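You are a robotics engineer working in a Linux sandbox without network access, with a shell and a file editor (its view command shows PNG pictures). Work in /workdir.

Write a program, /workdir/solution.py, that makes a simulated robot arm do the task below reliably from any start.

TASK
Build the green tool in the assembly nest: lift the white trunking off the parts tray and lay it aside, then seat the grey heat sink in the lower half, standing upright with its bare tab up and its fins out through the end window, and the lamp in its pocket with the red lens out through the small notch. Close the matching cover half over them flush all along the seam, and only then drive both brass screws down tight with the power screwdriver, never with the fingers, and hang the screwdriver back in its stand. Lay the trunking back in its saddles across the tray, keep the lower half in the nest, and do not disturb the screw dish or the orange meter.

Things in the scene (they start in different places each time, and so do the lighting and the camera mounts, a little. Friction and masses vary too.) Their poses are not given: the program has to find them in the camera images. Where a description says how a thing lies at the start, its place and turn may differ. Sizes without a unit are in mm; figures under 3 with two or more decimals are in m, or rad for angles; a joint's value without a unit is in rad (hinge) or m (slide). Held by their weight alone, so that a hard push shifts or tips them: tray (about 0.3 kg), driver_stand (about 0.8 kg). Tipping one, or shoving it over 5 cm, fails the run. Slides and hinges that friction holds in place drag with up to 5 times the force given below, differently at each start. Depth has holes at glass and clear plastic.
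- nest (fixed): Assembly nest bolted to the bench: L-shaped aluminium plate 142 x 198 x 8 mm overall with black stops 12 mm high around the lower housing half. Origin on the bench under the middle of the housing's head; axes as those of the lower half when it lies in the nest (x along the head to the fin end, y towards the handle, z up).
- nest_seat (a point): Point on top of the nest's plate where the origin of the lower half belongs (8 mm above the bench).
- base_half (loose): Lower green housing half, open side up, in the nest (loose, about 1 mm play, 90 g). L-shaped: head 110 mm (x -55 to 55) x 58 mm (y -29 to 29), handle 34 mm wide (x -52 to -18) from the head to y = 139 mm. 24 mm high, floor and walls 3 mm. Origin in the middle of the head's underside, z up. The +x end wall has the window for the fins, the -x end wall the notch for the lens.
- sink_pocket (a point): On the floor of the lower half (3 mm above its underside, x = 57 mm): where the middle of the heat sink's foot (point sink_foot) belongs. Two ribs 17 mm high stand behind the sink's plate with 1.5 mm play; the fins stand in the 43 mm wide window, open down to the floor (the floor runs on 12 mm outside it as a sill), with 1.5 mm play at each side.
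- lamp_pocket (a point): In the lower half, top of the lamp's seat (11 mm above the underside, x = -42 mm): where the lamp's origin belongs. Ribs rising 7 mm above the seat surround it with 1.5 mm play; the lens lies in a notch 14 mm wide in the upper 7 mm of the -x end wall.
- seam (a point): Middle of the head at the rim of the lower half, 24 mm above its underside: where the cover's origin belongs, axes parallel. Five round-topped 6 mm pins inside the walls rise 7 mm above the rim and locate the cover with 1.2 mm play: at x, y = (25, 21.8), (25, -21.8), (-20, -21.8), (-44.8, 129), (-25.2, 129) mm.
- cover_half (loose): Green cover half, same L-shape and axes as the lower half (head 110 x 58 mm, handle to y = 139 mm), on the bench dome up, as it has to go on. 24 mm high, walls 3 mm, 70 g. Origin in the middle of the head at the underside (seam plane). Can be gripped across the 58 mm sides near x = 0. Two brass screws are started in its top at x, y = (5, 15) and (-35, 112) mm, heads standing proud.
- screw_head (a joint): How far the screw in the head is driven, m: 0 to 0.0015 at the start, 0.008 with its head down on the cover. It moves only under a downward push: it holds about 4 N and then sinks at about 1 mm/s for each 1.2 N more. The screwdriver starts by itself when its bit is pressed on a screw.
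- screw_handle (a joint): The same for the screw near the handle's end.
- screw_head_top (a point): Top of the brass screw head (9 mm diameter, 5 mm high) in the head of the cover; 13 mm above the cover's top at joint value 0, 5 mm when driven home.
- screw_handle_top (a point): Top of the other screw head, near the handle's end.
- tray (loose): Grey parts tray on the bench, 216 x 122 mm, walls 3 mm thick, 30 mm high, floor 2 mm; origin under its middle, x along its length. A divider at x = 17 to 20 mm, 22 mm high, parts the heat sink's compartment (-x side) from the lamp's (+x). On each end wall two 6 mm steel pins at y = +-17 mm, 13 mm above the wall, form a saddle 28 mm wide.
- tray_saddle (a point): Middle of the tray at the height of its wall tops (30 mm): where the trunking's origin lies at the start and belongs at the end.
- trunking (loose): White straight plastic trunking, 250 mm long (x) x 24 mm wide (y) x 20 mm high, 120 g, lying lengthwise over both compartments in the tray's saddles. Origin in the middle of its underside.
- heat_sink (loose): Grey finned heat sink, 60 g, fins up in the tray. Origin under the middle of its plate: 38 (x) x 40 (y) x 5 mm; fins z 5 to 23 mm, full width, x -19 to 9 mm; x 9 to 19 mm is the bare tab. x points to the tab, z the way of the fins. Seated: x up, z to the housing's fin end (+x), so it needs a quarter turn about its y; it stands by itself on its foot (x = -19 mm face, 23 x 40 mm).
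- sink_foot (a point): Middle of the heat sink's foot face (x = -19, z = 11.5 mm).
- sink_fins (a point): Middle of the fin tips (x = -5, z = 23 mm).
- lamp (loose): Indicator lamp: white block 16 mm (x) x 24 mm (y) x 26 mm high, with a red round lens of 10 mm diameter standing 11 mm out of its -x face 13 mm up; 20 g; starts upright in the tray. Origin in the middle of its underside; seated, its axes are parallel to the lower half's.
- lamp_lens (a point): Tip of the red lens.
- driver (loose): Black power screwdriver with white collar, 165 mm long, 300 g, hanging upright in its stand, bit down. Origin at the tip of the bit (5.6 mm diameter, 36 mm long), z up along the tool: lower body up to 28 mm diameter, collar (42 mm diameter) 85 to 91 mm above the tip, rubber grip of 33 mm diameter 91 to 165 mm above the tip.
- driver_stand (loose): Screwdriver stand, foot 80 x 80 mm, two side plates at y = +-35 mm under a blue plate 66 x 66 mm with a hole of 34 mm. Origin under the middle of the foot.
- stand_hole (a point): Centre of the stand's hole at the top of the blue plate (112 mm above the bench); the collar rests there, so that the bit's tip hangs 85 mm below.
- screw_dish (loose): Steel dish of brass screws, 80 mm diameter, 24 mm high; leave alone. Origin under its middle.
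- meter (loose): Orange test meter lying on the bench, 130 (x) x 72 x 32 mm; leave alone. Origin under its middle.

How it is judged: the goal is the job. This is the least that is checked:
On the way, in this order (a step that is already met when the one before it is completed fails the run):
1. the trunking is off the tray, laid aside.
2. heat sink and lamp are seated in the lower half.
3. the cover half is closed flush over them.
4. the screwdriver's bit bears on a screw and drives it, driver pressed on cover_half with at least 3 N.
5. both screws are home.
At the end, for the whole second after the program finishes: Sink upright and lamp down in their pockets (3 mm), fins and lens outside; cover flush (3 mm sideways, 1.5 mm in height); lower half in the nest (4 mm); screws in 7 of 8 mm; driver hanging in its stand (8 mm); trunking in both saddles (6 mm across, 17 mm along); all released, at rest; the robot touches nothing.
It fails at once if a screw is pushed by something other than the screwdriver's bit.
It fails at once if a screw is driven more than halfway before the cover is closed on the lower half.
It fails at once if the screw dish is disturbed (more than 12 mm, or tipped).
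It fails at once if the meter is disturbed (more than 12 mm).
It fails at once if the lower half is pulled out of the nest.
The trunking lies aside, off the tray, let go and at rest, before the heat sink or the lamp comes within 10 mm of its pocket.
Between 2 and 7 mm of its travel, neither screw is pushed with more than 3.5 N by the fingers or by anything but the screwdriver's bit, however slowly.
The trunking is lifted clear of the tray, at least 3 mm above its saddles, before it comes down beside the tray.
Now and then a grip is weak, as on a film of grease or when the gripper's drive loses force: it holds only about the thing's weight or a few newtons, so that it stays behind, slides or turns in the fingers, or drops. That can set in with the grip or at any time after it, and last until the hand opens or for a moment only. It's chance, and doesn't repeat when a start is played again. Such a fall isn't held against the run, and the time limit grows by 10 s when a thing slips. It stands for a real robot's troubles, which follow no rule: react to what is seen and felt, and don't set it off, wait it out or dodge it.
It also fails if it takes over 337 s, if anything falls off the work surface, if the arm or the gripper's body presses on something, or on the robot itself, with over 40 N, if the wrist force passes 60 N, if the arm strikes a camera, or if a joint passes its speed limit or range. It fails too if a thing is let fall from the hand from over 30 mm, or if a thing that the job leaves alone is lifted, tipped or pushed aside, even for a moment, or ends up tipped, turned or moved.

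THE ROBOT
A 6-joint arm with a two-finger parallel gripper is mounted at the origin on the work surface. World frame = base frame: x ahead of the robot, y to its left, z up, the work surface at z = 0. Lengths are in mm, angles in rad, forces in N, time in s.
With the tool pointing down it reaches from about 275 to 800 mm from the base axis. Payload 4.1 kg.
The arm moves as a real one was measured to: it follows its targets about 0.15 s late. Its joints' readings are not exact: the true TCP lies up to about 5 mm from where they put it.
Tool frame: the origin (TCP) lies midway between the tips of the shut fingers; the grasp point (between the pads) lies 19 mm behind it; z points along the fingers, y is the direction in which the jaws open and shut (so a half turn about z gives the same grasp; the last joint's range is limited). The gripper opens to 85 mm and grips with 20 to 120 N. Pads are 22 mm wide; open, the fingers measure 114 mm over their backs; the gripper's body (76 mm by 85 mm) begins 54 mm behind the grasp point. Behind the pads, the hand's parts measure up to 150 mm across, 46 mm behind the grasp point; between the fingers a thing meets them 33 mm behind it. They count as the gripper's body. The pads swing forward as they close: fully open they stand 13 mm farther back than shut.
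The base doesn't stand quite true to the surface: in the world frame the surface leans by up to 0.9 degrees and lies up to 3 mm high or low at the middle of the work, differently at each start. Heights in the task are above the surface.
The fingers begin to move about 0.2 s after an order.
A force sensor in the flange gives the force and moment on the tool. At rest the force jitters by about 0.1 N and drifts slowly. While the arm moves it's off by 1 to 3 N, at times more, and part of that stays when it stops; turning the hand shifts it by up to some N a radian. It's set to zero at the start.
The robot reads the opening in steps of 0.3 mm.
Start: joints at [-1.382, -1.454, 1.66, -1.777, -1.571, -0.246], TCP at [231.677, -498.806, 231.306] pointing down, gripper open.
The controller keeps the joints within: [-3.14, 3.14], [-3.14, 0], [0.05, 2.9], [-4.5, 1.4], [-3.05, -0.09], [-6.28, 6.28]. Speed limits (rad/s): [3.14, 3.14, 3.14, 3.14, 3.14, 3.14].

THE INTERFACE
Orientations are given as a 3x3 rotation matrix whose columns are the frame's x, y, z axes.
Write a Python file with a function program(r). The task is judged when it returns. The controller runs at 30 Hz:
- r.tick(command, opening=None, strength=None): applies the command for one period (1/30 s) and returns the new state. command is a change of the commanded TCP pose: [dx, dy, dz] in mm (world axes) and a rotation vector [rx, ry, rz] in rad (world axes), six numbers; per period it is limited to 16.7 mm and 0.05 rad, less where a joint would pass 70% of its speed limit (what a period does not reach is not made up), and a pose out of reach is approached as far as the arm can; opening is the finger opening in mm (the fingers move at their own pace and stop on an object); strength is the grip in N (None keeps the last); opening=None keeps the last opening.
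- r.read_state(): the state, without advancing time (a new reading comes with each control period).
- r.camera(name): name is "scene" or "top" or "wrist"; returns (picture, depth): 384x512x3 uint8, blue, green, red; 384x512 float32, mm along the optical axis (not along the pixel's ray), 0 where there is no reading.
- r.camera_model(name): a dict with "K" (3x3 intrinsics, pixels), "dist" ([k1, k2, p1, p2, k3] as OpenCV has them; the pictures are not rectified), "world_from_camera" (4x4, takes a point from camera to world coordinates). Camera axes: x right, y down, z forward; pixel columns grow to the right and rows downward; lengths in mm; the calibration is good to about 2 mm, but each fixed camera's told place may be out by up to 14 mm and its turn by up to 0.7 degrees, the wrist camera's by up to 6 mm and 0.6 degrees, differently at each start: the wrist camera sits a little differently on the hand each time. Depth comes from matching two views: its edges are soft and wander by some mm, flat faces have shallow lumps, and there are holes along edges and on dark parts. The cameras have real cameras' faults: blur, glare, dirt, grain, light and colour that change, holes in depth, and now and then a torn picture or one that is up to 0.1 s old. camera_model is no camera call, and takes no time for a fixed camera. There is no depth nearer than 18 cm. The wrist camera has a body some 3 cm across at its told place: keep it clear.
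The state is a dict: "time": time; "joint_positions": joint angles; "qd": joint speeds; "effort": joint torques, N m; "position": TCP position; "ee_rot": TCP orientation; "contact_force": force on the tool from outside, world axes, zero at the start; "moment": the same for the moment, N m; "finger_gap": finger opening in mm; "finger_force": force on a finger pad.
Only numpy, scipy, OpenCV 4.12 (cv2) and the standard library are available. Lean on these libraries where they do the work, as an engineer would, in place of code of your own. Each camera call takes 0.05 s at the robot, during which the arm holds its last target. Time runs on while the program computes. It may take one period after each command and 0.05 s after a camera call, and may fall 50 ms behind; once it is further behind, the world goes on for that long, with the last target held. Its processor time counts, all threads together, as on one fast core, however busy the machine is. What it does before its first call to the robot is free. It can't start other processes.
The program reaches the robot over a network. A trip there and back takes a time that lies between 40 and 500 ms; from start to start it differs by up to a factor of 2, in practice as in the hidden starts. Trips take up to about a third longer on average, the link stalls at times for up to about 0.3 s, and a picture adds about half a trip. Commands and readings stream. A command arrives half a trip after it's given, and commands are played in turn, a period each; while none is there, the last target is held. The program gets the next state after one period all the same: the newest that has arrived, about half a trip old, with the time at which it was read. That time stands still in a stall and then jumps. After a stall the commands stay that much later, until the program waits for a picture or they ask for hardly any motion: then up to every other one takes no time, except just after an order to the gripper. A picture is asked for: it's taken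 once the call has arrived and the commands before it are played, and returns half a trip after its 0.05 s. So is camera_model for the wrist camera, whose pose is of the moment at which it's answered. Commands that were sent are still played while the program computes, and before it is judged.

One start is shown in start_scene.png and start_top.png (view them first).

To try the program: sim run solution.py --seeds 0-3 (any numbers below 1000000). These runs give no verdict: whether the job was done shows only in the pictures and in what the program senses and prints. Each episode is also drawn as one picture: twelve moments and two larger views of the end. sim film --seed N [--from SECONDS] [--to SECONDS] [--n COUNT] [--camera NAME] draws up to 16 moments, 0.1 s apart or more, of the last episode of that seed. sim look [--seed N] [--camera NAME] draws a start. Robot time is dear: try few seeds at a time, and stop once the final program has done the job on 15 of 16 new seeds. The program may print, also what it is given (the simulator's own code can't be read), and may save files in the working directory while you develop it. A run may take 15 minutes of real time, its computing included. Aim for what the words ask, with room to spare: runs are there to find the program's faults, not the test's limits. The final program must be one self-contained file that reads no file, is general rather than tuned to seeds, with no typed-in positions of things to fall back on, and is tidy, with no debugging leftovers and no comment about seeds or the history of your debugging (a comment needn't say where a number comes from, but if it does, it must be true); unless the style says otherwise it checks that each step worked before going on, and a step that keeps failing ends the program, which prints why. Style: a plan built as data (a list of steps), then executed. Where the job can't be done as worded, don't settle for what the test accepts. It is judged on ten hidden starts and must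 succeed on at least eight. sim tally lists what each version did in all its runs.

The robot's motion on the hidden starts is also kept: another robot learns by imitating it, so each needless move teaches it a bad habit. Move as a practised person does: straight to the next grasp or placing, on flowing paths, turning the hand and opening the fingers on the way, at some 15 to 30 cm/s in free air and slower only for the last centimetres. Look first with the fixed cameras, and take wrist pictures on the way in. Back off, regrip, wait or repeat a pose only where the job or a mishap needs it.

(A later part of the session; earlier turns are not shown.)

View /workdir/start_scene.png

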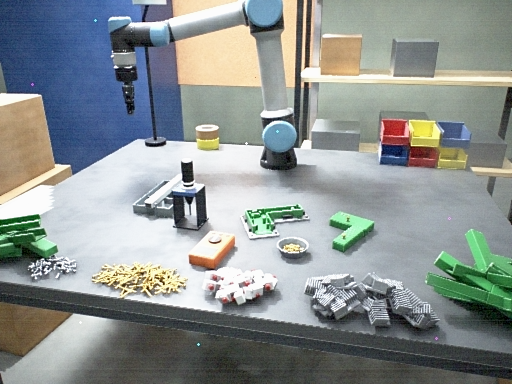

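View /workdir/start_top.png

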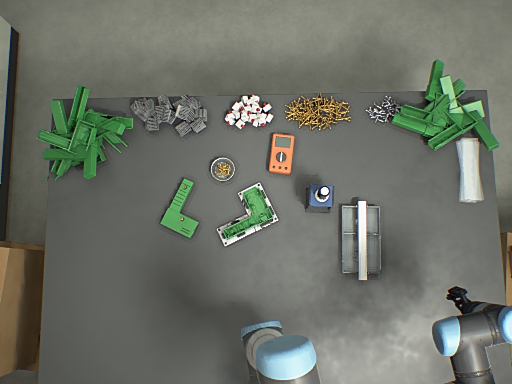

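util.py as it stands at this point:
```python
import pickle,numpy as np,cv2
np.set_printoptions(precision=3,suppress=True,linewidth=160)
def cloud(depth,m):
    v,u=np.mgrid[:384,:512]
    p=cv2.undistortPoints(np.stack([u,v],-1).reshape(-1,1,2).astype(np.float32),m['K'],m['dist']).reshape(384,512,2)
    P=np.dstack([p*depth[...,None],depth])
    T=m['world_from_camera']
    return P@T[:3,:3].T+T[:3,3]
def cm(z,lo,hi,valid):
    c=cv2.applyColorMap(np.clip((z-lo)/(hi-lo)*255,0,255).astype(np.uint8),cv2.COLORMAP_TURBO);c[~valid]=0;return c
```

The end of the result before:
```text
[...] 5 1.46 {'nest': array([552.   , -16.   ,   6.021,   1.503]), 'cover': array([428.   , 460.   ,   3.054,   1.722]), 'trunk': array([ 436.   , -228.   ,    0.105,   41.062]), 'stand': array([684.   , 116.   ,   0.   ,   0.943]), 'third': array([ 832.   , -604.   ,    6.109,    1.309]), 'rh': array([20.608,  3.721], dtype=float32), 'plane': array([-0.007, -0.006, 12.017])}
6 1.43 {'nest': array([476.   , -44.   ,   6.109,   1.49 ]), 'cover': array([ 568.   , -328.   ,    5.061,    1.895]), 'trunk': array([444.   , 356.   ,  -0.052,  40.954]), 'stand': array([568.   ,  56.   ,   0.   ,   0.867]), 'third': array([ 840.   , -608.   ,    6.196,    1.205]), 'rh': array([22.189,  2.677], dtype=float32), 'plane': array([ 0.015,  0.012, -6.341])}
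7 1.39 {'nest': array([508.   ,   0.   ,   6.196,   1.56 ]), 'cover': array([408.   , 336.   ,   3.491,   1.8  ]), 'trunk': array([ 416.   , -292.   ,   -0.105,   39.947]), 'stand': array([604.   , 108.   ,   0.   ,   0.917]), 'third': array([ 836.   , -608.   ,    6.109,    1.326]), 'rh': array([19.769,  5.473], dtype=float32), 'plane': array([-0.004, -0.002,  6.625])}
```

```bash
cd /workdir; cat > p1.py <<'E'
import pickle,os
TC=np.array([[-0.001,-0.952,-0.305,78.22],[1,-0.001,0.001,-13.635],[-0.001,-0.305,0.952,-142.755],[0,0,0,1]])
def view(xy,yaw,h,zt=20):
    R=rz(yaw)@DOWN
    c=R@TC[:3,3];a=R@TC[:3,:3]@np.array([0,-.1,1]);t=(zt-h-c[2])/a[2]
    o=c+t*a
    return pose([xy[0]-o[0],xy[1]-o[1],h],R)
def program(r):
    np.set_printoptions(precision=3,suppress=True)
    top=(r.camera('top'),r.camera_model('top'));m=r.camera_model('wrist')
    o=survey(*top[0],top[1]);print(o)
    A=Arm(r);D={'top':top,'o':o,'m':m}
    t=o['trunk']
    A.move(pose(A.T[:3,3]+[0,0,20],A.T[:3,:3]))
    A.move(view(t,t[2],250));D['tr_hi']=A.snap()
    A.move(view(t,t[2],130));D['tr']=S=A.snap()
    W=apply(S['T']@TC,rays(m)*S['d'][...,None]);ok=S['d']>0
    c=fit_plane(W[ok][::7],3);h=W[...,2]-W[...,0]*c[0]-W[...,1]*c[1]-c[2];print(c)
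    k=ok&(h>44)&(h<58)&(np.hypot(W[...,0]-t[0],W[...,1]-t[1])<150)&(abs((W[...,:2]-t[:2])@rz(t[2])[:2,1])<50)
    P=W[k];ce=P.mean(0);v=np.linalg.svd(P[:,:2]-ce[:2],full_matrices=False)[2][0];v*=np.sign(v[0]);yaw=np.arctan2(v[1],v[0])
    ce[:2]+=v*((t[:2]-ce[:2])@v);print(ce,yaw)
    R=rz(yaw)@DOWN;z0=c[0]*ce[0]+c[1]*ce[1]+c[2]
    A.move(pose([ce[0],ce[1],z0+80],R),opening=50);A.move(pose([ce[0],ce[1],z0+33],R),v=100)
    D['tr_pre']=A.snap()
    A.hold(1.2,opening=0,strength=40);D['tr_grip']=A.snap();print(A.s)
    A.move(pose([ce[0],ce[1],z0+90],R));D['tr_up']=A.snap();print(A.s)
    y=ce[1]+np.sign(ce[1])*130;z1=c[0]*ce[0]+c[1]*y+c[2]
    A.move(pose([ce[0],y,z0+90],R));A.move(pose([ce[0],y,z1+12],R));A.hold(.5)
    f0=A.s['contact_force'].copy()
    for i in range(200):
        A.step(pose(A.T[:3,3]-[0,0,.1],R))
        if A.s['contact_force'][2]-f0[2]>4:break
    A.hold(1);print('touch',A.T[2,3]-z1,A.s)
    A.hold(1,opening=60);A.move(pose([ce[0],y,z0+100],R),opening=85)
    A.move(view(ce,yaw,130));D['tray']=A.snap()
    A.move(view(ce[:2]-50*v,yaw,70));D['tray_lo']=A.snap()
    A.move(view(ce[:2]+60*v,yaw,70));D['tray_lo2']=A.snap()
    A.move(view(ce,yaw,230))
    n=o['nest'];nc=n[:2]+rz(n[2])[:2,:2]@[0,40]
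    A.move(view(nc,n[2],230));D['nest_hi']=A.snap()
    A.move(view(nc,n[2],110));D['nest']=A.snap()
    A.move(pose([n[0],n[1],75],rz(n[2])@DOWN));D['nest_lo']=A.snap()
    for op in (60,40,20,0):
        A.hold(1.2,opening=op);D[f'nest_lo{op}']=A.snap()
    A.move(view(nc,n[2],240),opening=85)
    s=o['stand']
    A.move(pose([s[0],s[1],240],DOWN));D['stand']=A.snap()
    n=o['cover'];nc=n[:2]+rz(n[2])[:2,:2]@[0,40];yw=(n[2]+np.pi/2)%np.pi-np.pi/2
    A.move(view(nc,yw,240))
    A.move(view(nc,yw,110));D['cover']=A.snap()
    D['log']=A.log
    k=len([f for f in os.listdir('/workdir/data') if f.startswith('p1_')])
    pickle.dump(D,open(f'/workdir/data/p1_{k}.pkl','wb'))
E
cat base.py p1.py > probe1.py; time sim run probe1.py --seeds 4-4
```

```text
seed 4: ran (47.69 s, 0.37 s of it while the program computed)
  peaks (forces smoothed over 0.04 s; joint_speed as a share of its limit): {'wrist_N': 11.13, 'joint_speed': 0.33}
  printed:
    {'nest': array([504.   ,  40.   ,   0.   ,   1.562]), 'cover': array([ 508.   , -112.   ,    2.007,    1.853]), 'trunk': array([520.   , 372.   ,   0.   ,  41.487]), 'stand': array([ 684.   , -152.   ,    0.   ,    0.973]), 'third': array([ 832.   , -608.   ,    0.   ,    1.221]), 'rh': array([21.489,  4.687], dtype=float32), 'plane': array([-0.011, -0.002, -0.482])}
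    [-0.005  0.001  4.881]
    [520.025 375.064  51.921] -0.008095828963712698
    {'time': 12.6083, 'joint_positions': array([ 0.414, -1.064,  1.677, -2.184, -1.571,  0.422]), 'qd': array([-0.   ,  0.   ,  0.   ,  0.001, -0.   , -0.001]), 'effort': array([ -0.185, -40.213, -18.782,  -2.399,   0.012,  -0.021]), 'position': array([520.105, 375.117,  35.835]), 'ee_rot': array([[ 1.   , -0.008,  0.   ],
           [-0.008, -1.   ,  0.   ],
           [ 0.   , -0.   , -1.   ]]), 'contact_force': array([ 3.603, -0.786,  1.683]), 'moment': array([ 0.002, -0.105,  0.026]), 'finger_force': 40.30804395675659, 'finger_gap': 23.18}
    {'time': 13.8417, 'joint_positions': array([ 0.414, -1.134,  1.617, -2.054, -1.571,  0.422]), 'qd': array([-0.001,  0.   ,  0.   ,  0.001, -0.   , -0.001]), 'effort': array([ -0.24 , -40.374, -21.234,  -2.69 ,  -0.068,  -0.   ]), 'position': array([519.954, 375.038,  92.54 ]), 'ee_rot': array([[ 1.   , -0.008, -0.   ],
           [-0.008, -1.   , -0.   ],
           [-0.   ,  0.   , -1.   ]]), 'contact_force': array([ 4.183, -1.266, -1.598]), 'moment': array([-0.011, -0.128,  0.035]), 'finger_force': 39.983564615249634, 'finger_gap': 23.18}
    touch 2.1000000000000343 {'time': 20.3083, 'joint_positions': array([ 0.585, -0.857,  1.407, -2.122, -1.571,  0.593]), 'qd': array([ 0.001, -0.   ,  0.   ,  0.002,  0.   ,  0.001]), 'effort': array([ -0.645, -42.991, -18.024,  -2.804,   0.039,   0.008]), 'position': array([520.205, 505.251,   5.865]), 'ee_rot': array([[ 1.   , -0.008,  0.001],
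           [-0.008, -1.   ,  0.001],
           [ 0.001, -0.001, -1.   ]]), 'contact_force': array([ 0.145, -4.207, 10.514]), 'moment': array([-0.75 ,  0.982,  0.053]), 'finger_force': 43.283867369173095, 'finger_gap': 23.18}
seed 4 drawn, picture: /workdir/pics/film_9_4.png
1 run

real	3m40.718s
user	0m0.101s
sys	0m0.019s
```

```bash
cd /workdir; cat > v3.py <<'E'
from util import *;import sys
D=pickle.load(open(sys.argv[1],'rb'))
ks=sys.argv[2:]
rows=[]
for k in ks:
    S=D[k];d=S['d'];v=d[d>0];lo,hi=np.percentile(v,[1,99]) if len(v) else (0,1)
    print(k,S['T'][:3,3]-S['cmd'][:3,3],S['s']['finger_gap'],lo,hi)
    rows.append(np.hstack([S['im'],cm(d,lo,hi,d>0)]))
if len(rows)%2:rows.append(rows[0]*0)
cv2.imwrite('m.png',np.vstack([np.hstack(rows[i:i+2]) for i in range(0,len(rows),2)]))
E
python3 v3.py data/p1_0.pkl tr_hi tr tr_pre tr_up tray tray_lo tray_lo2 nest_hi; cp m.png m1.png;python3 v3.py data/p1_0.pkl nest nest_lo nest_lo60 nest_lo40 nest_lo20 nest_lo0 stand cover
```

View /workdir/m1.png

View /workdir/m.png

View /workdir/pics/film_9_4.png

```text
tr_hi [-0.028 -0.051 -0.017] 85.39999999999999 321.40818786621094 464.1758117675781
tr [-0.     0.005  0.017] 85.39999999999999 202.42348876953125 323.75529052734373
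tr_pre [-0.004  0.     0.015] 50.019999999999996 180.19632751464843 205.17866836547853
tr_up [-0.071 -0.026 -0.156] 23.18 188.6948600769043 270.95101165771484
tray [0.009 0.043 0.002] 85.09499999999998 226.54367858886718 323.3762957763672
tray_lo [0.023 0.002 0.026] 85.09499999999998 182.27273178100586 252.82702865600587
tray_lo2 [-0.035 -0.    -0.008] 85.09499999999998 183.26124420166016 249.90091094970708
nest_hi [-0.004  0.023 -0.002] 85.09499999999998 331.8427734375 440.2635192871094
nest [0.004 0.001 0.03 ] 85.09499999999998 217.6707177734375 299.8292944335937
nest_lo [-0.026  0.015  0.008] 85.09499999999998 191.58646728515626 258.7488543701173
nest_lo60 [-0.007  0.005 -0.004] 60.085 191.19595458984375 251.90709457397455
nest_lo40 [0.001 0.    0.002] 39.955 191.20575180053712 248.17214584350586
nest_lo20 [-0.007  0.005 -0.004] 20.13 191.2521957397461 250.39385681152348
nest_lo0 [-0.008  0.002 -0.004] 0.0 191.7801126098633 252.66240570068356
stand [-0.02   0.013 -0.015] 85.09499999999998 198.6610301208496 451.29349670410164
cover [-0.006  0.002  0.025] 85.09499999999998 211.86098937988282 299.7711730957031
```

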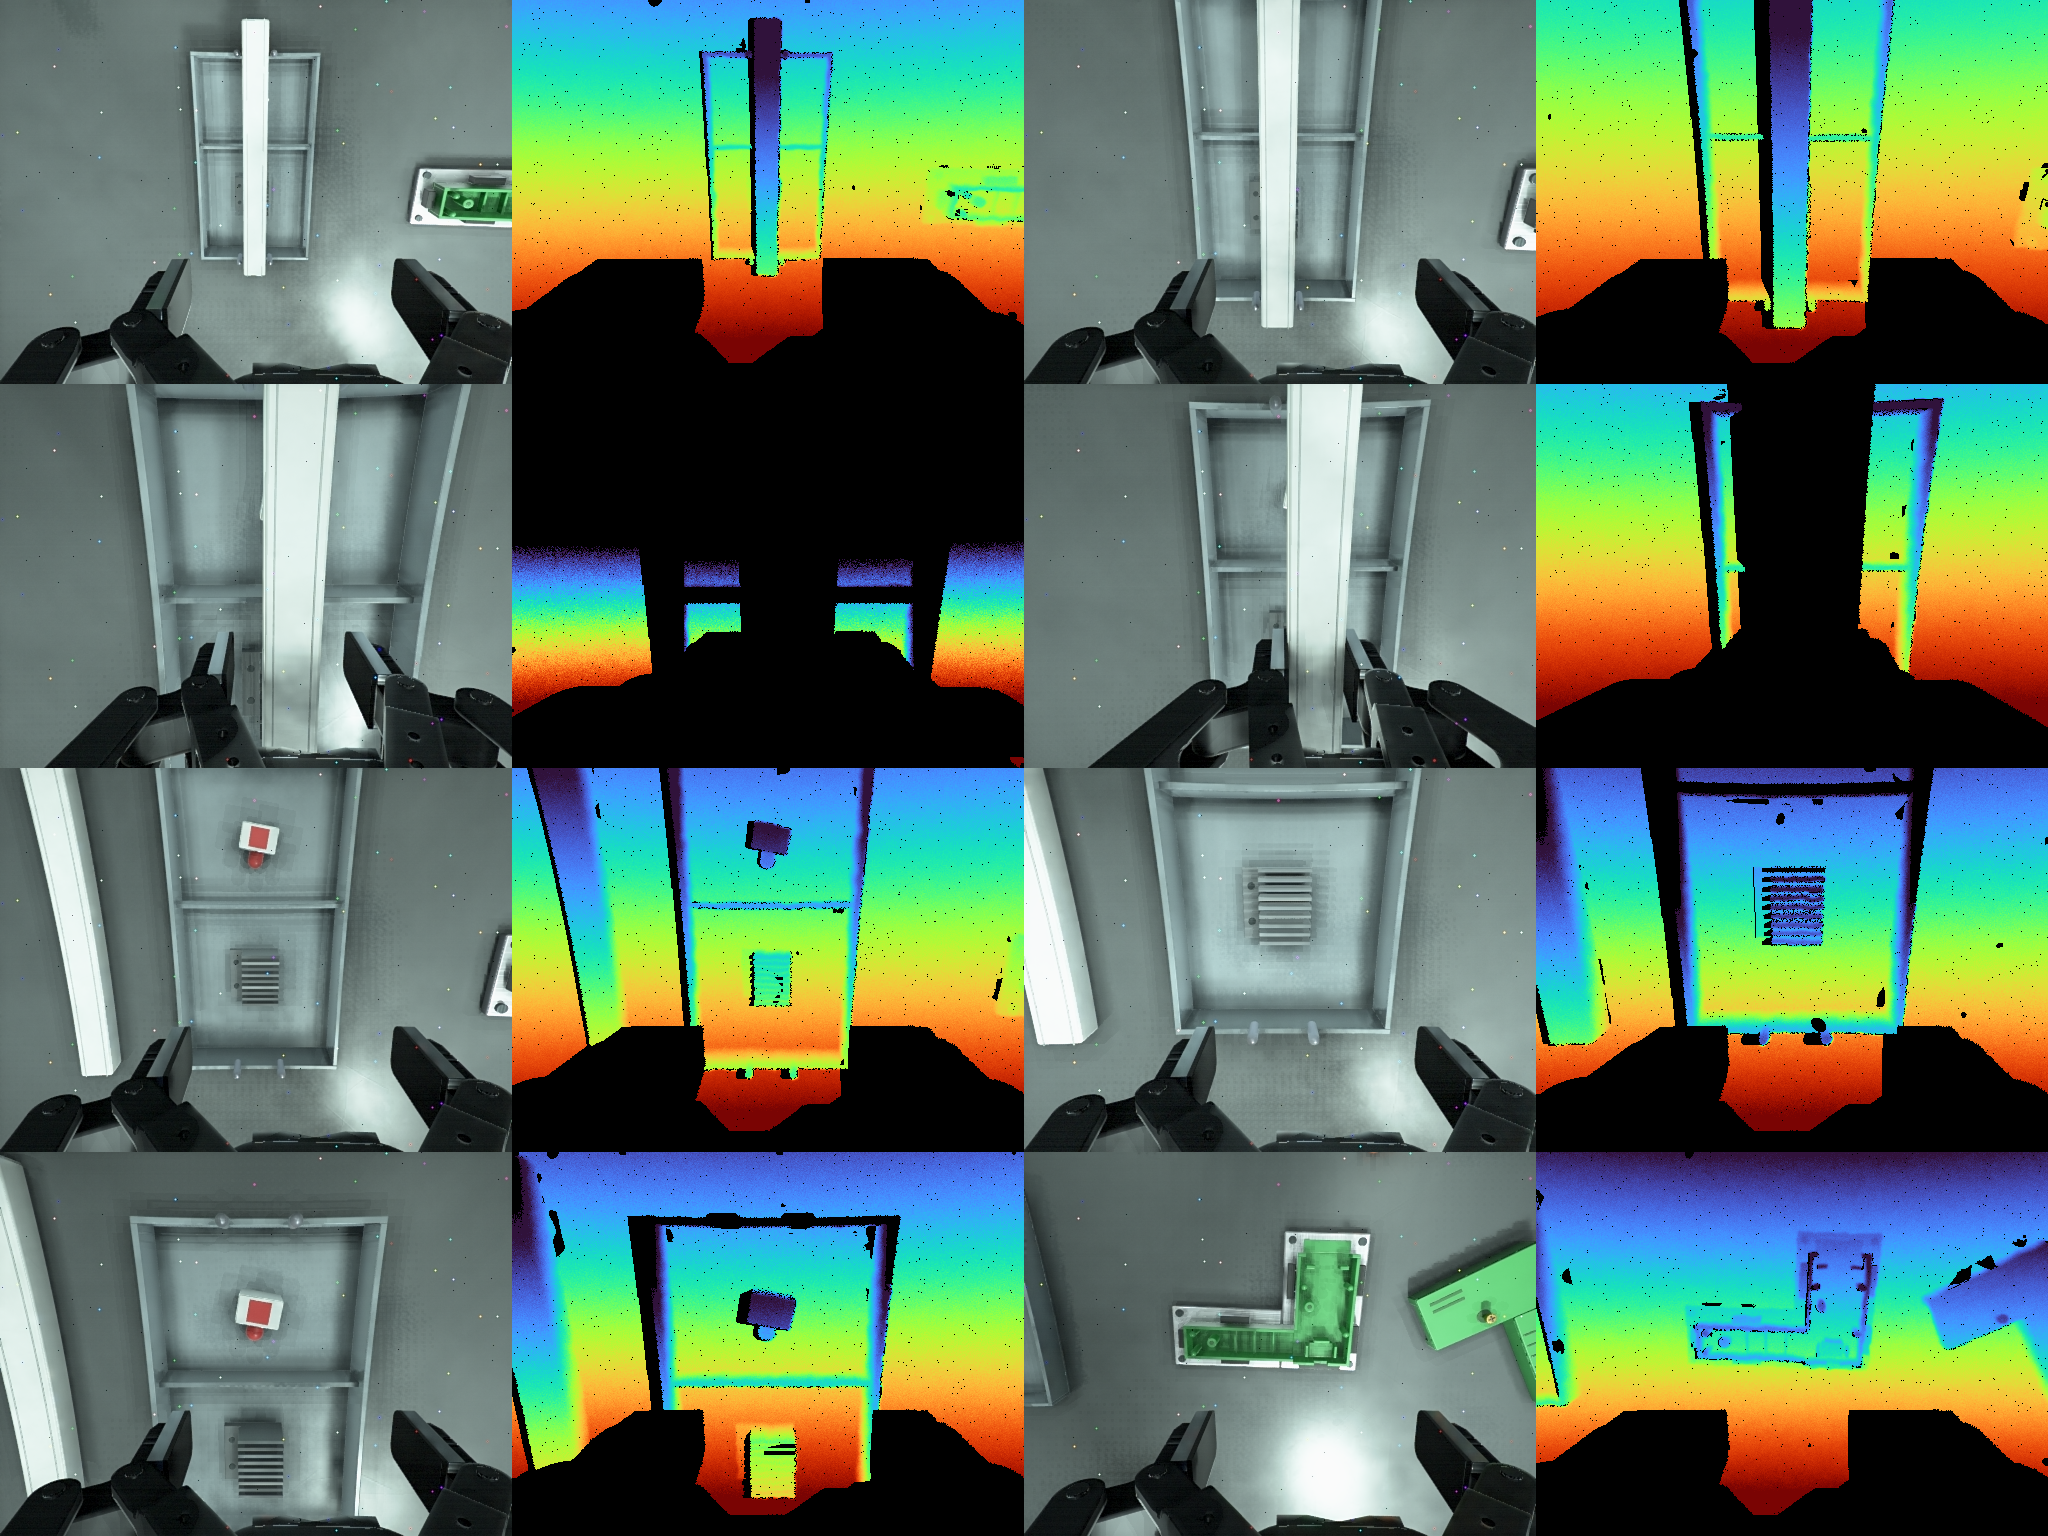

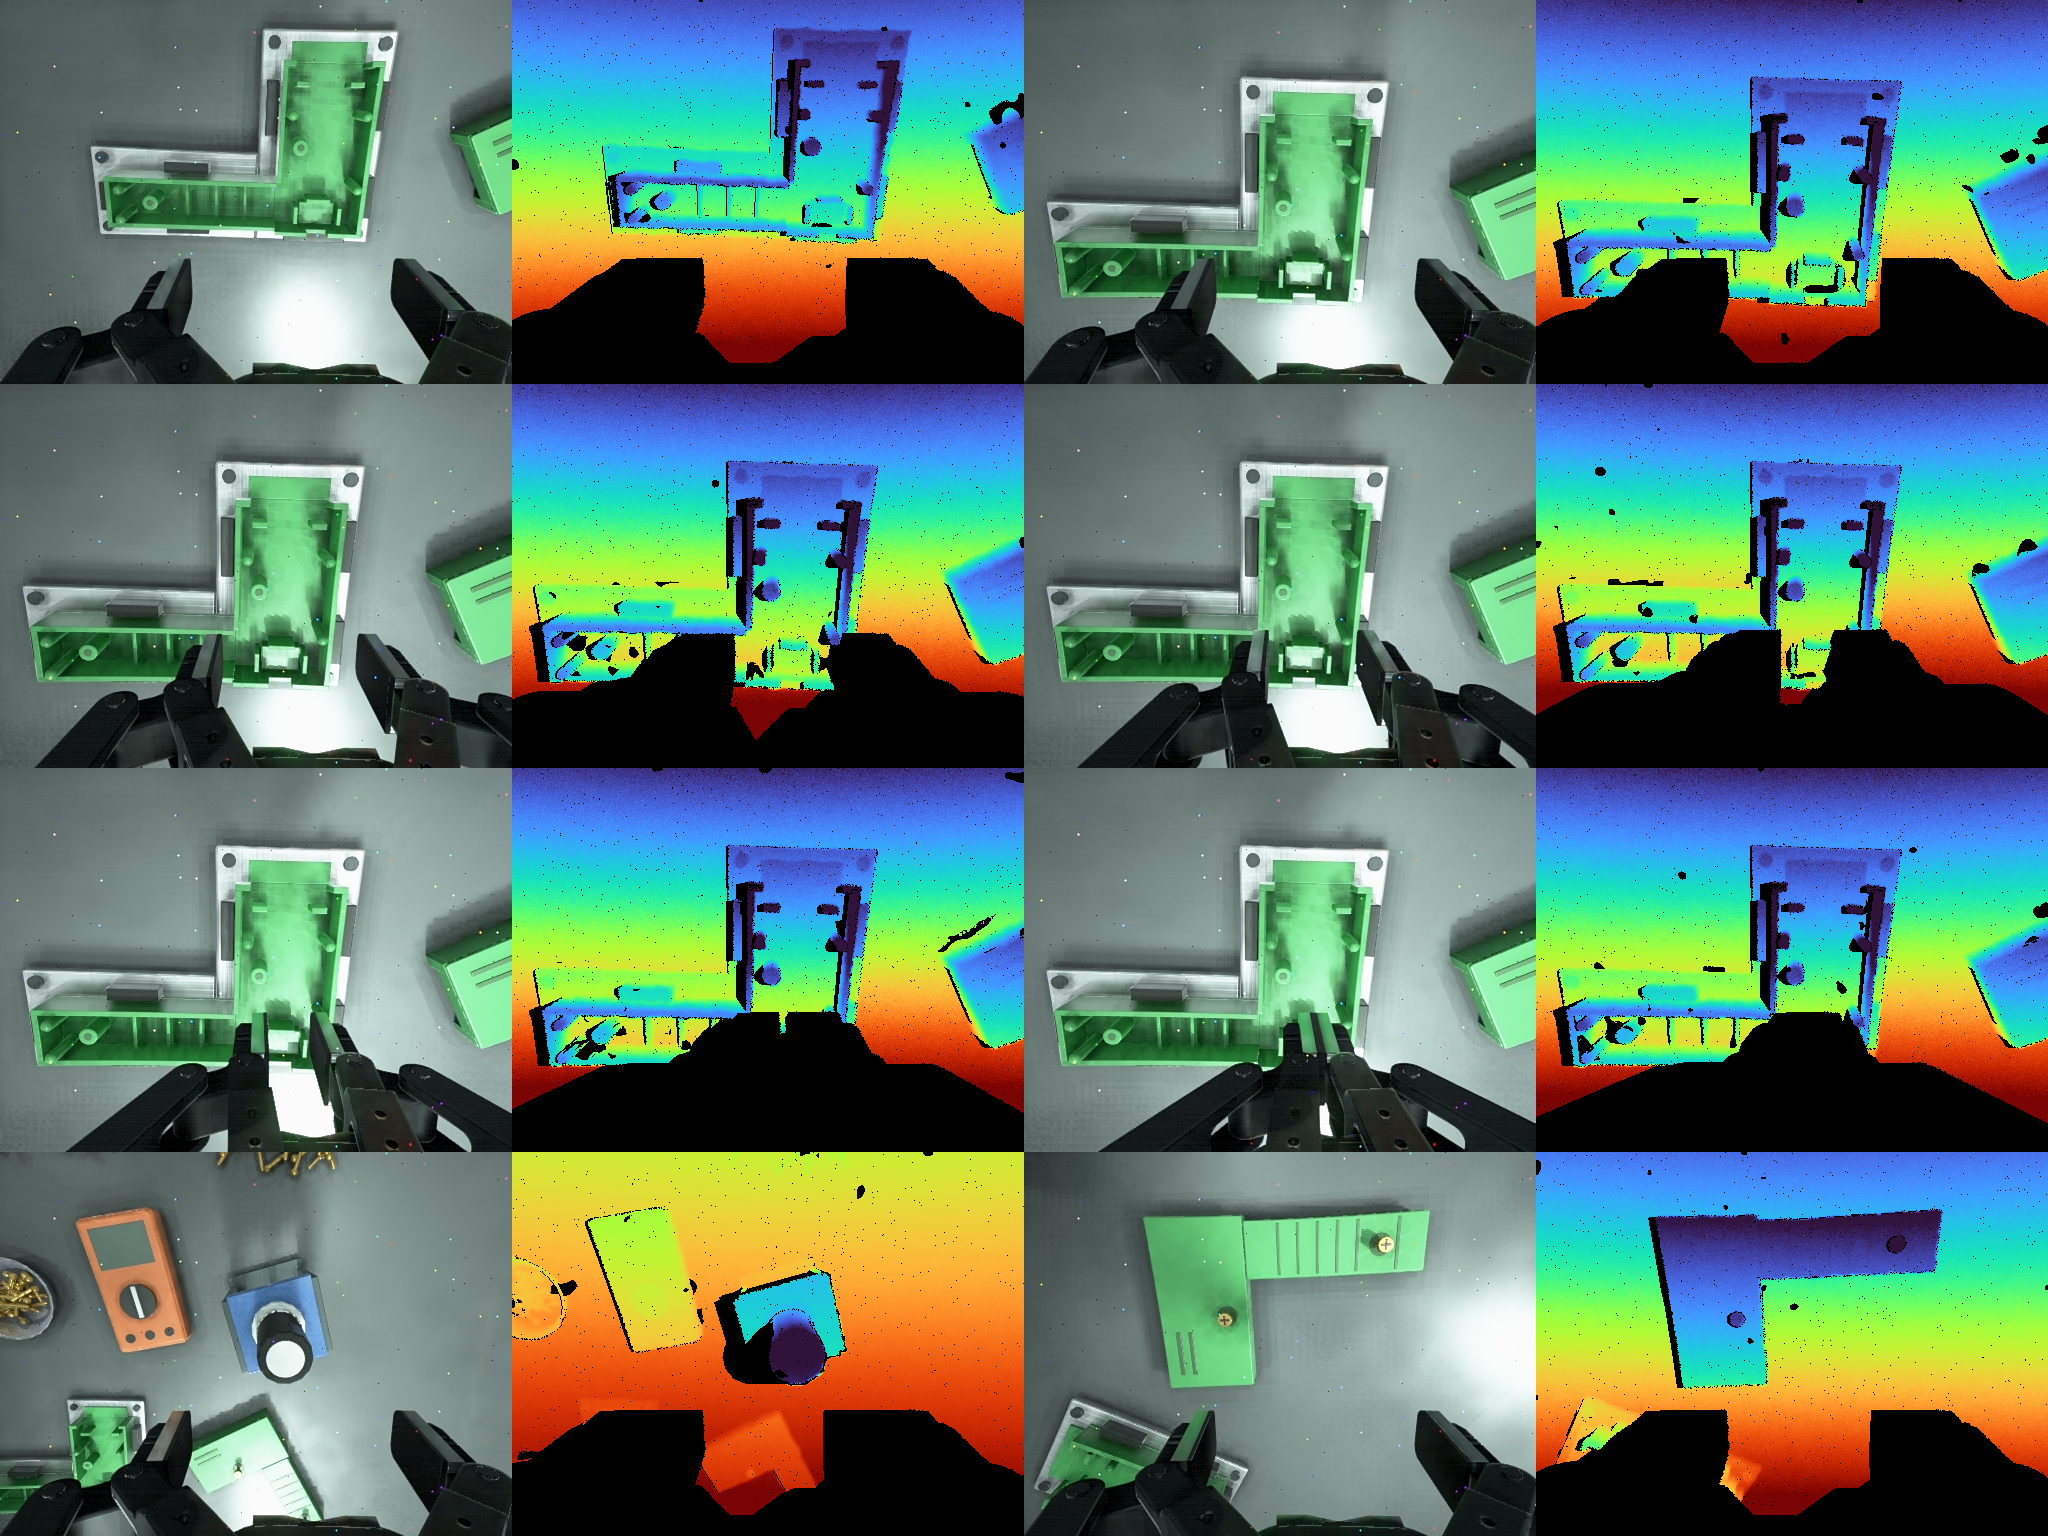

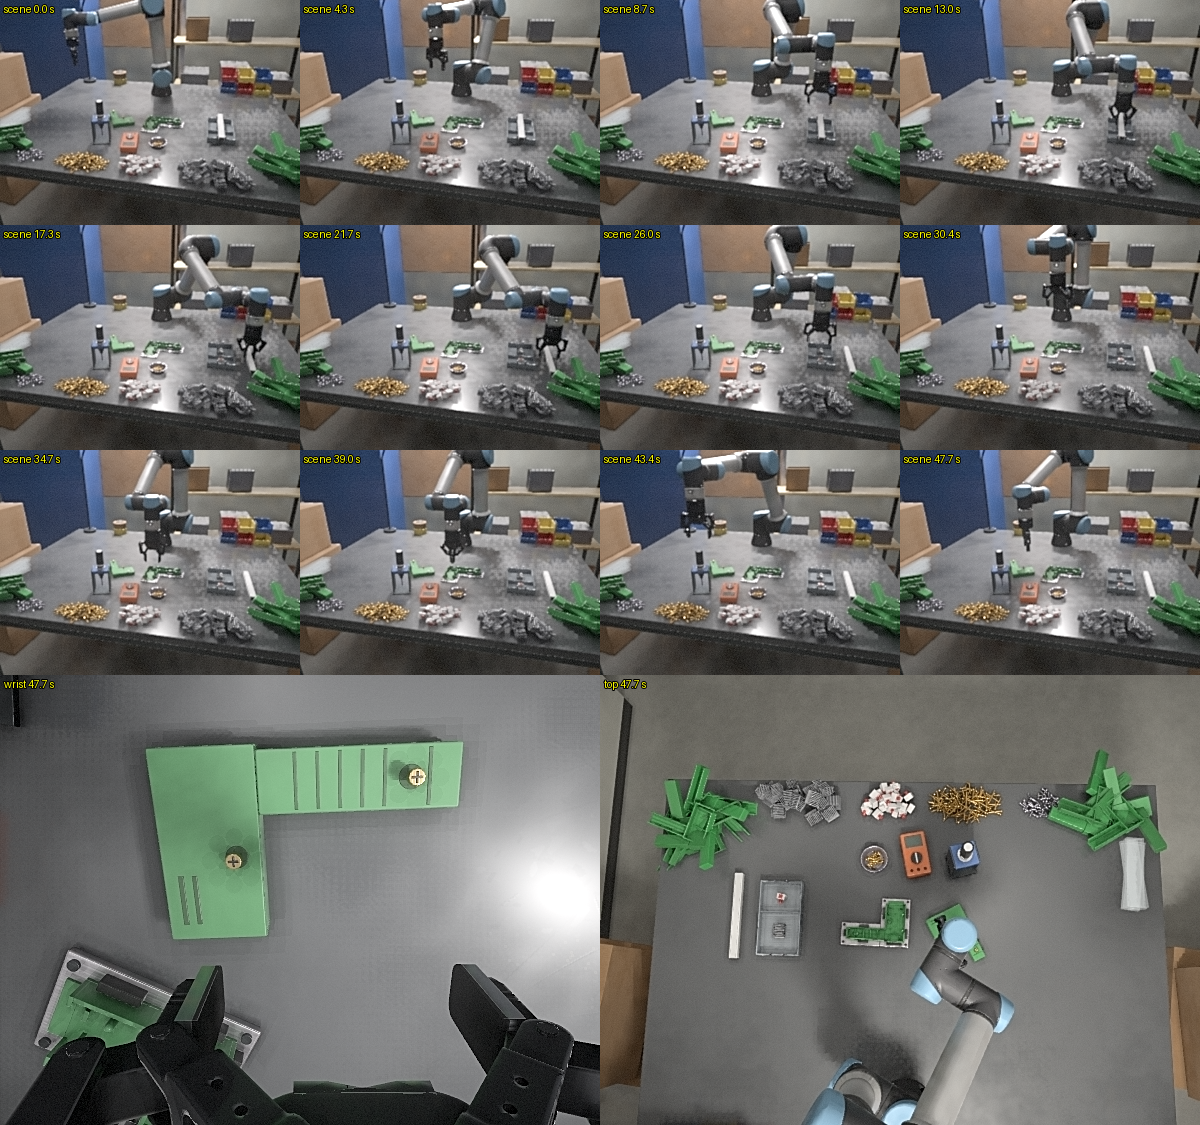

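```bash
cd /workdir; cat > v4.py <<'E'
from util import *
D=pickle.load(open('data/p1_0.pkl','rb'))
def z(k,x0,y0,w,h,f):return cv2.resize(D[k]['im'][y0:y0+h,x0:x0+w],None,fx=f,fy=f,interpolation=cv2.INTER_CUBIC)
a=z('nest_lo',0,60,400,260,4)
b=np.hstack([z('tray_lo',200,80,100,110,5),z('tray_lo2',210,110,100,110,5),z('stand',210,100,120,137,4)[:550]]);b=np.pad(b,((0,0),(0,1600-b.shape[1]),(0,0)))
cv2.imwrite('m.png',np.vstack([a,b]))
c=np.vstack([z(k,100,240,400,144,4) for k in ('nest_lo','nest_lo40','tr_grip')]);cv2.imwrite('m1.png',(255*(c/255)**.6).astype(np.uint8))
for i,(T,s) in enumerate(D['log']):
    if 10.5<s['time']<22 and i%3==0:print(round(s['time'],2),T[:3,3],s['position']-T[:3,3],s['contact_force'],s['moment'],round(s['finger_gap'],1),round(s['finger_force'],1))
E
python3 v4.py
```

View /workdir/m.png

View /workdir/m1.png

```text
Traceback (most recent call last):
  File "/workdir/v4.py", line 5, in <module>
    b=np.hstack([z('tray_lo',200,80,100,110,5),z('tray_lo2',210,110,100,110,5),z('stand',210,100,120,137,4)[:550]]);b=np.pad(b,((0,0),(0,1600-b.shape[1]),(0,0)))
ValueError: all the input array dimensions except for the concatenation axis must match exactly, but along dimension 0, the array at index 0 has size 550 and the array at index 2 has size 548
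```

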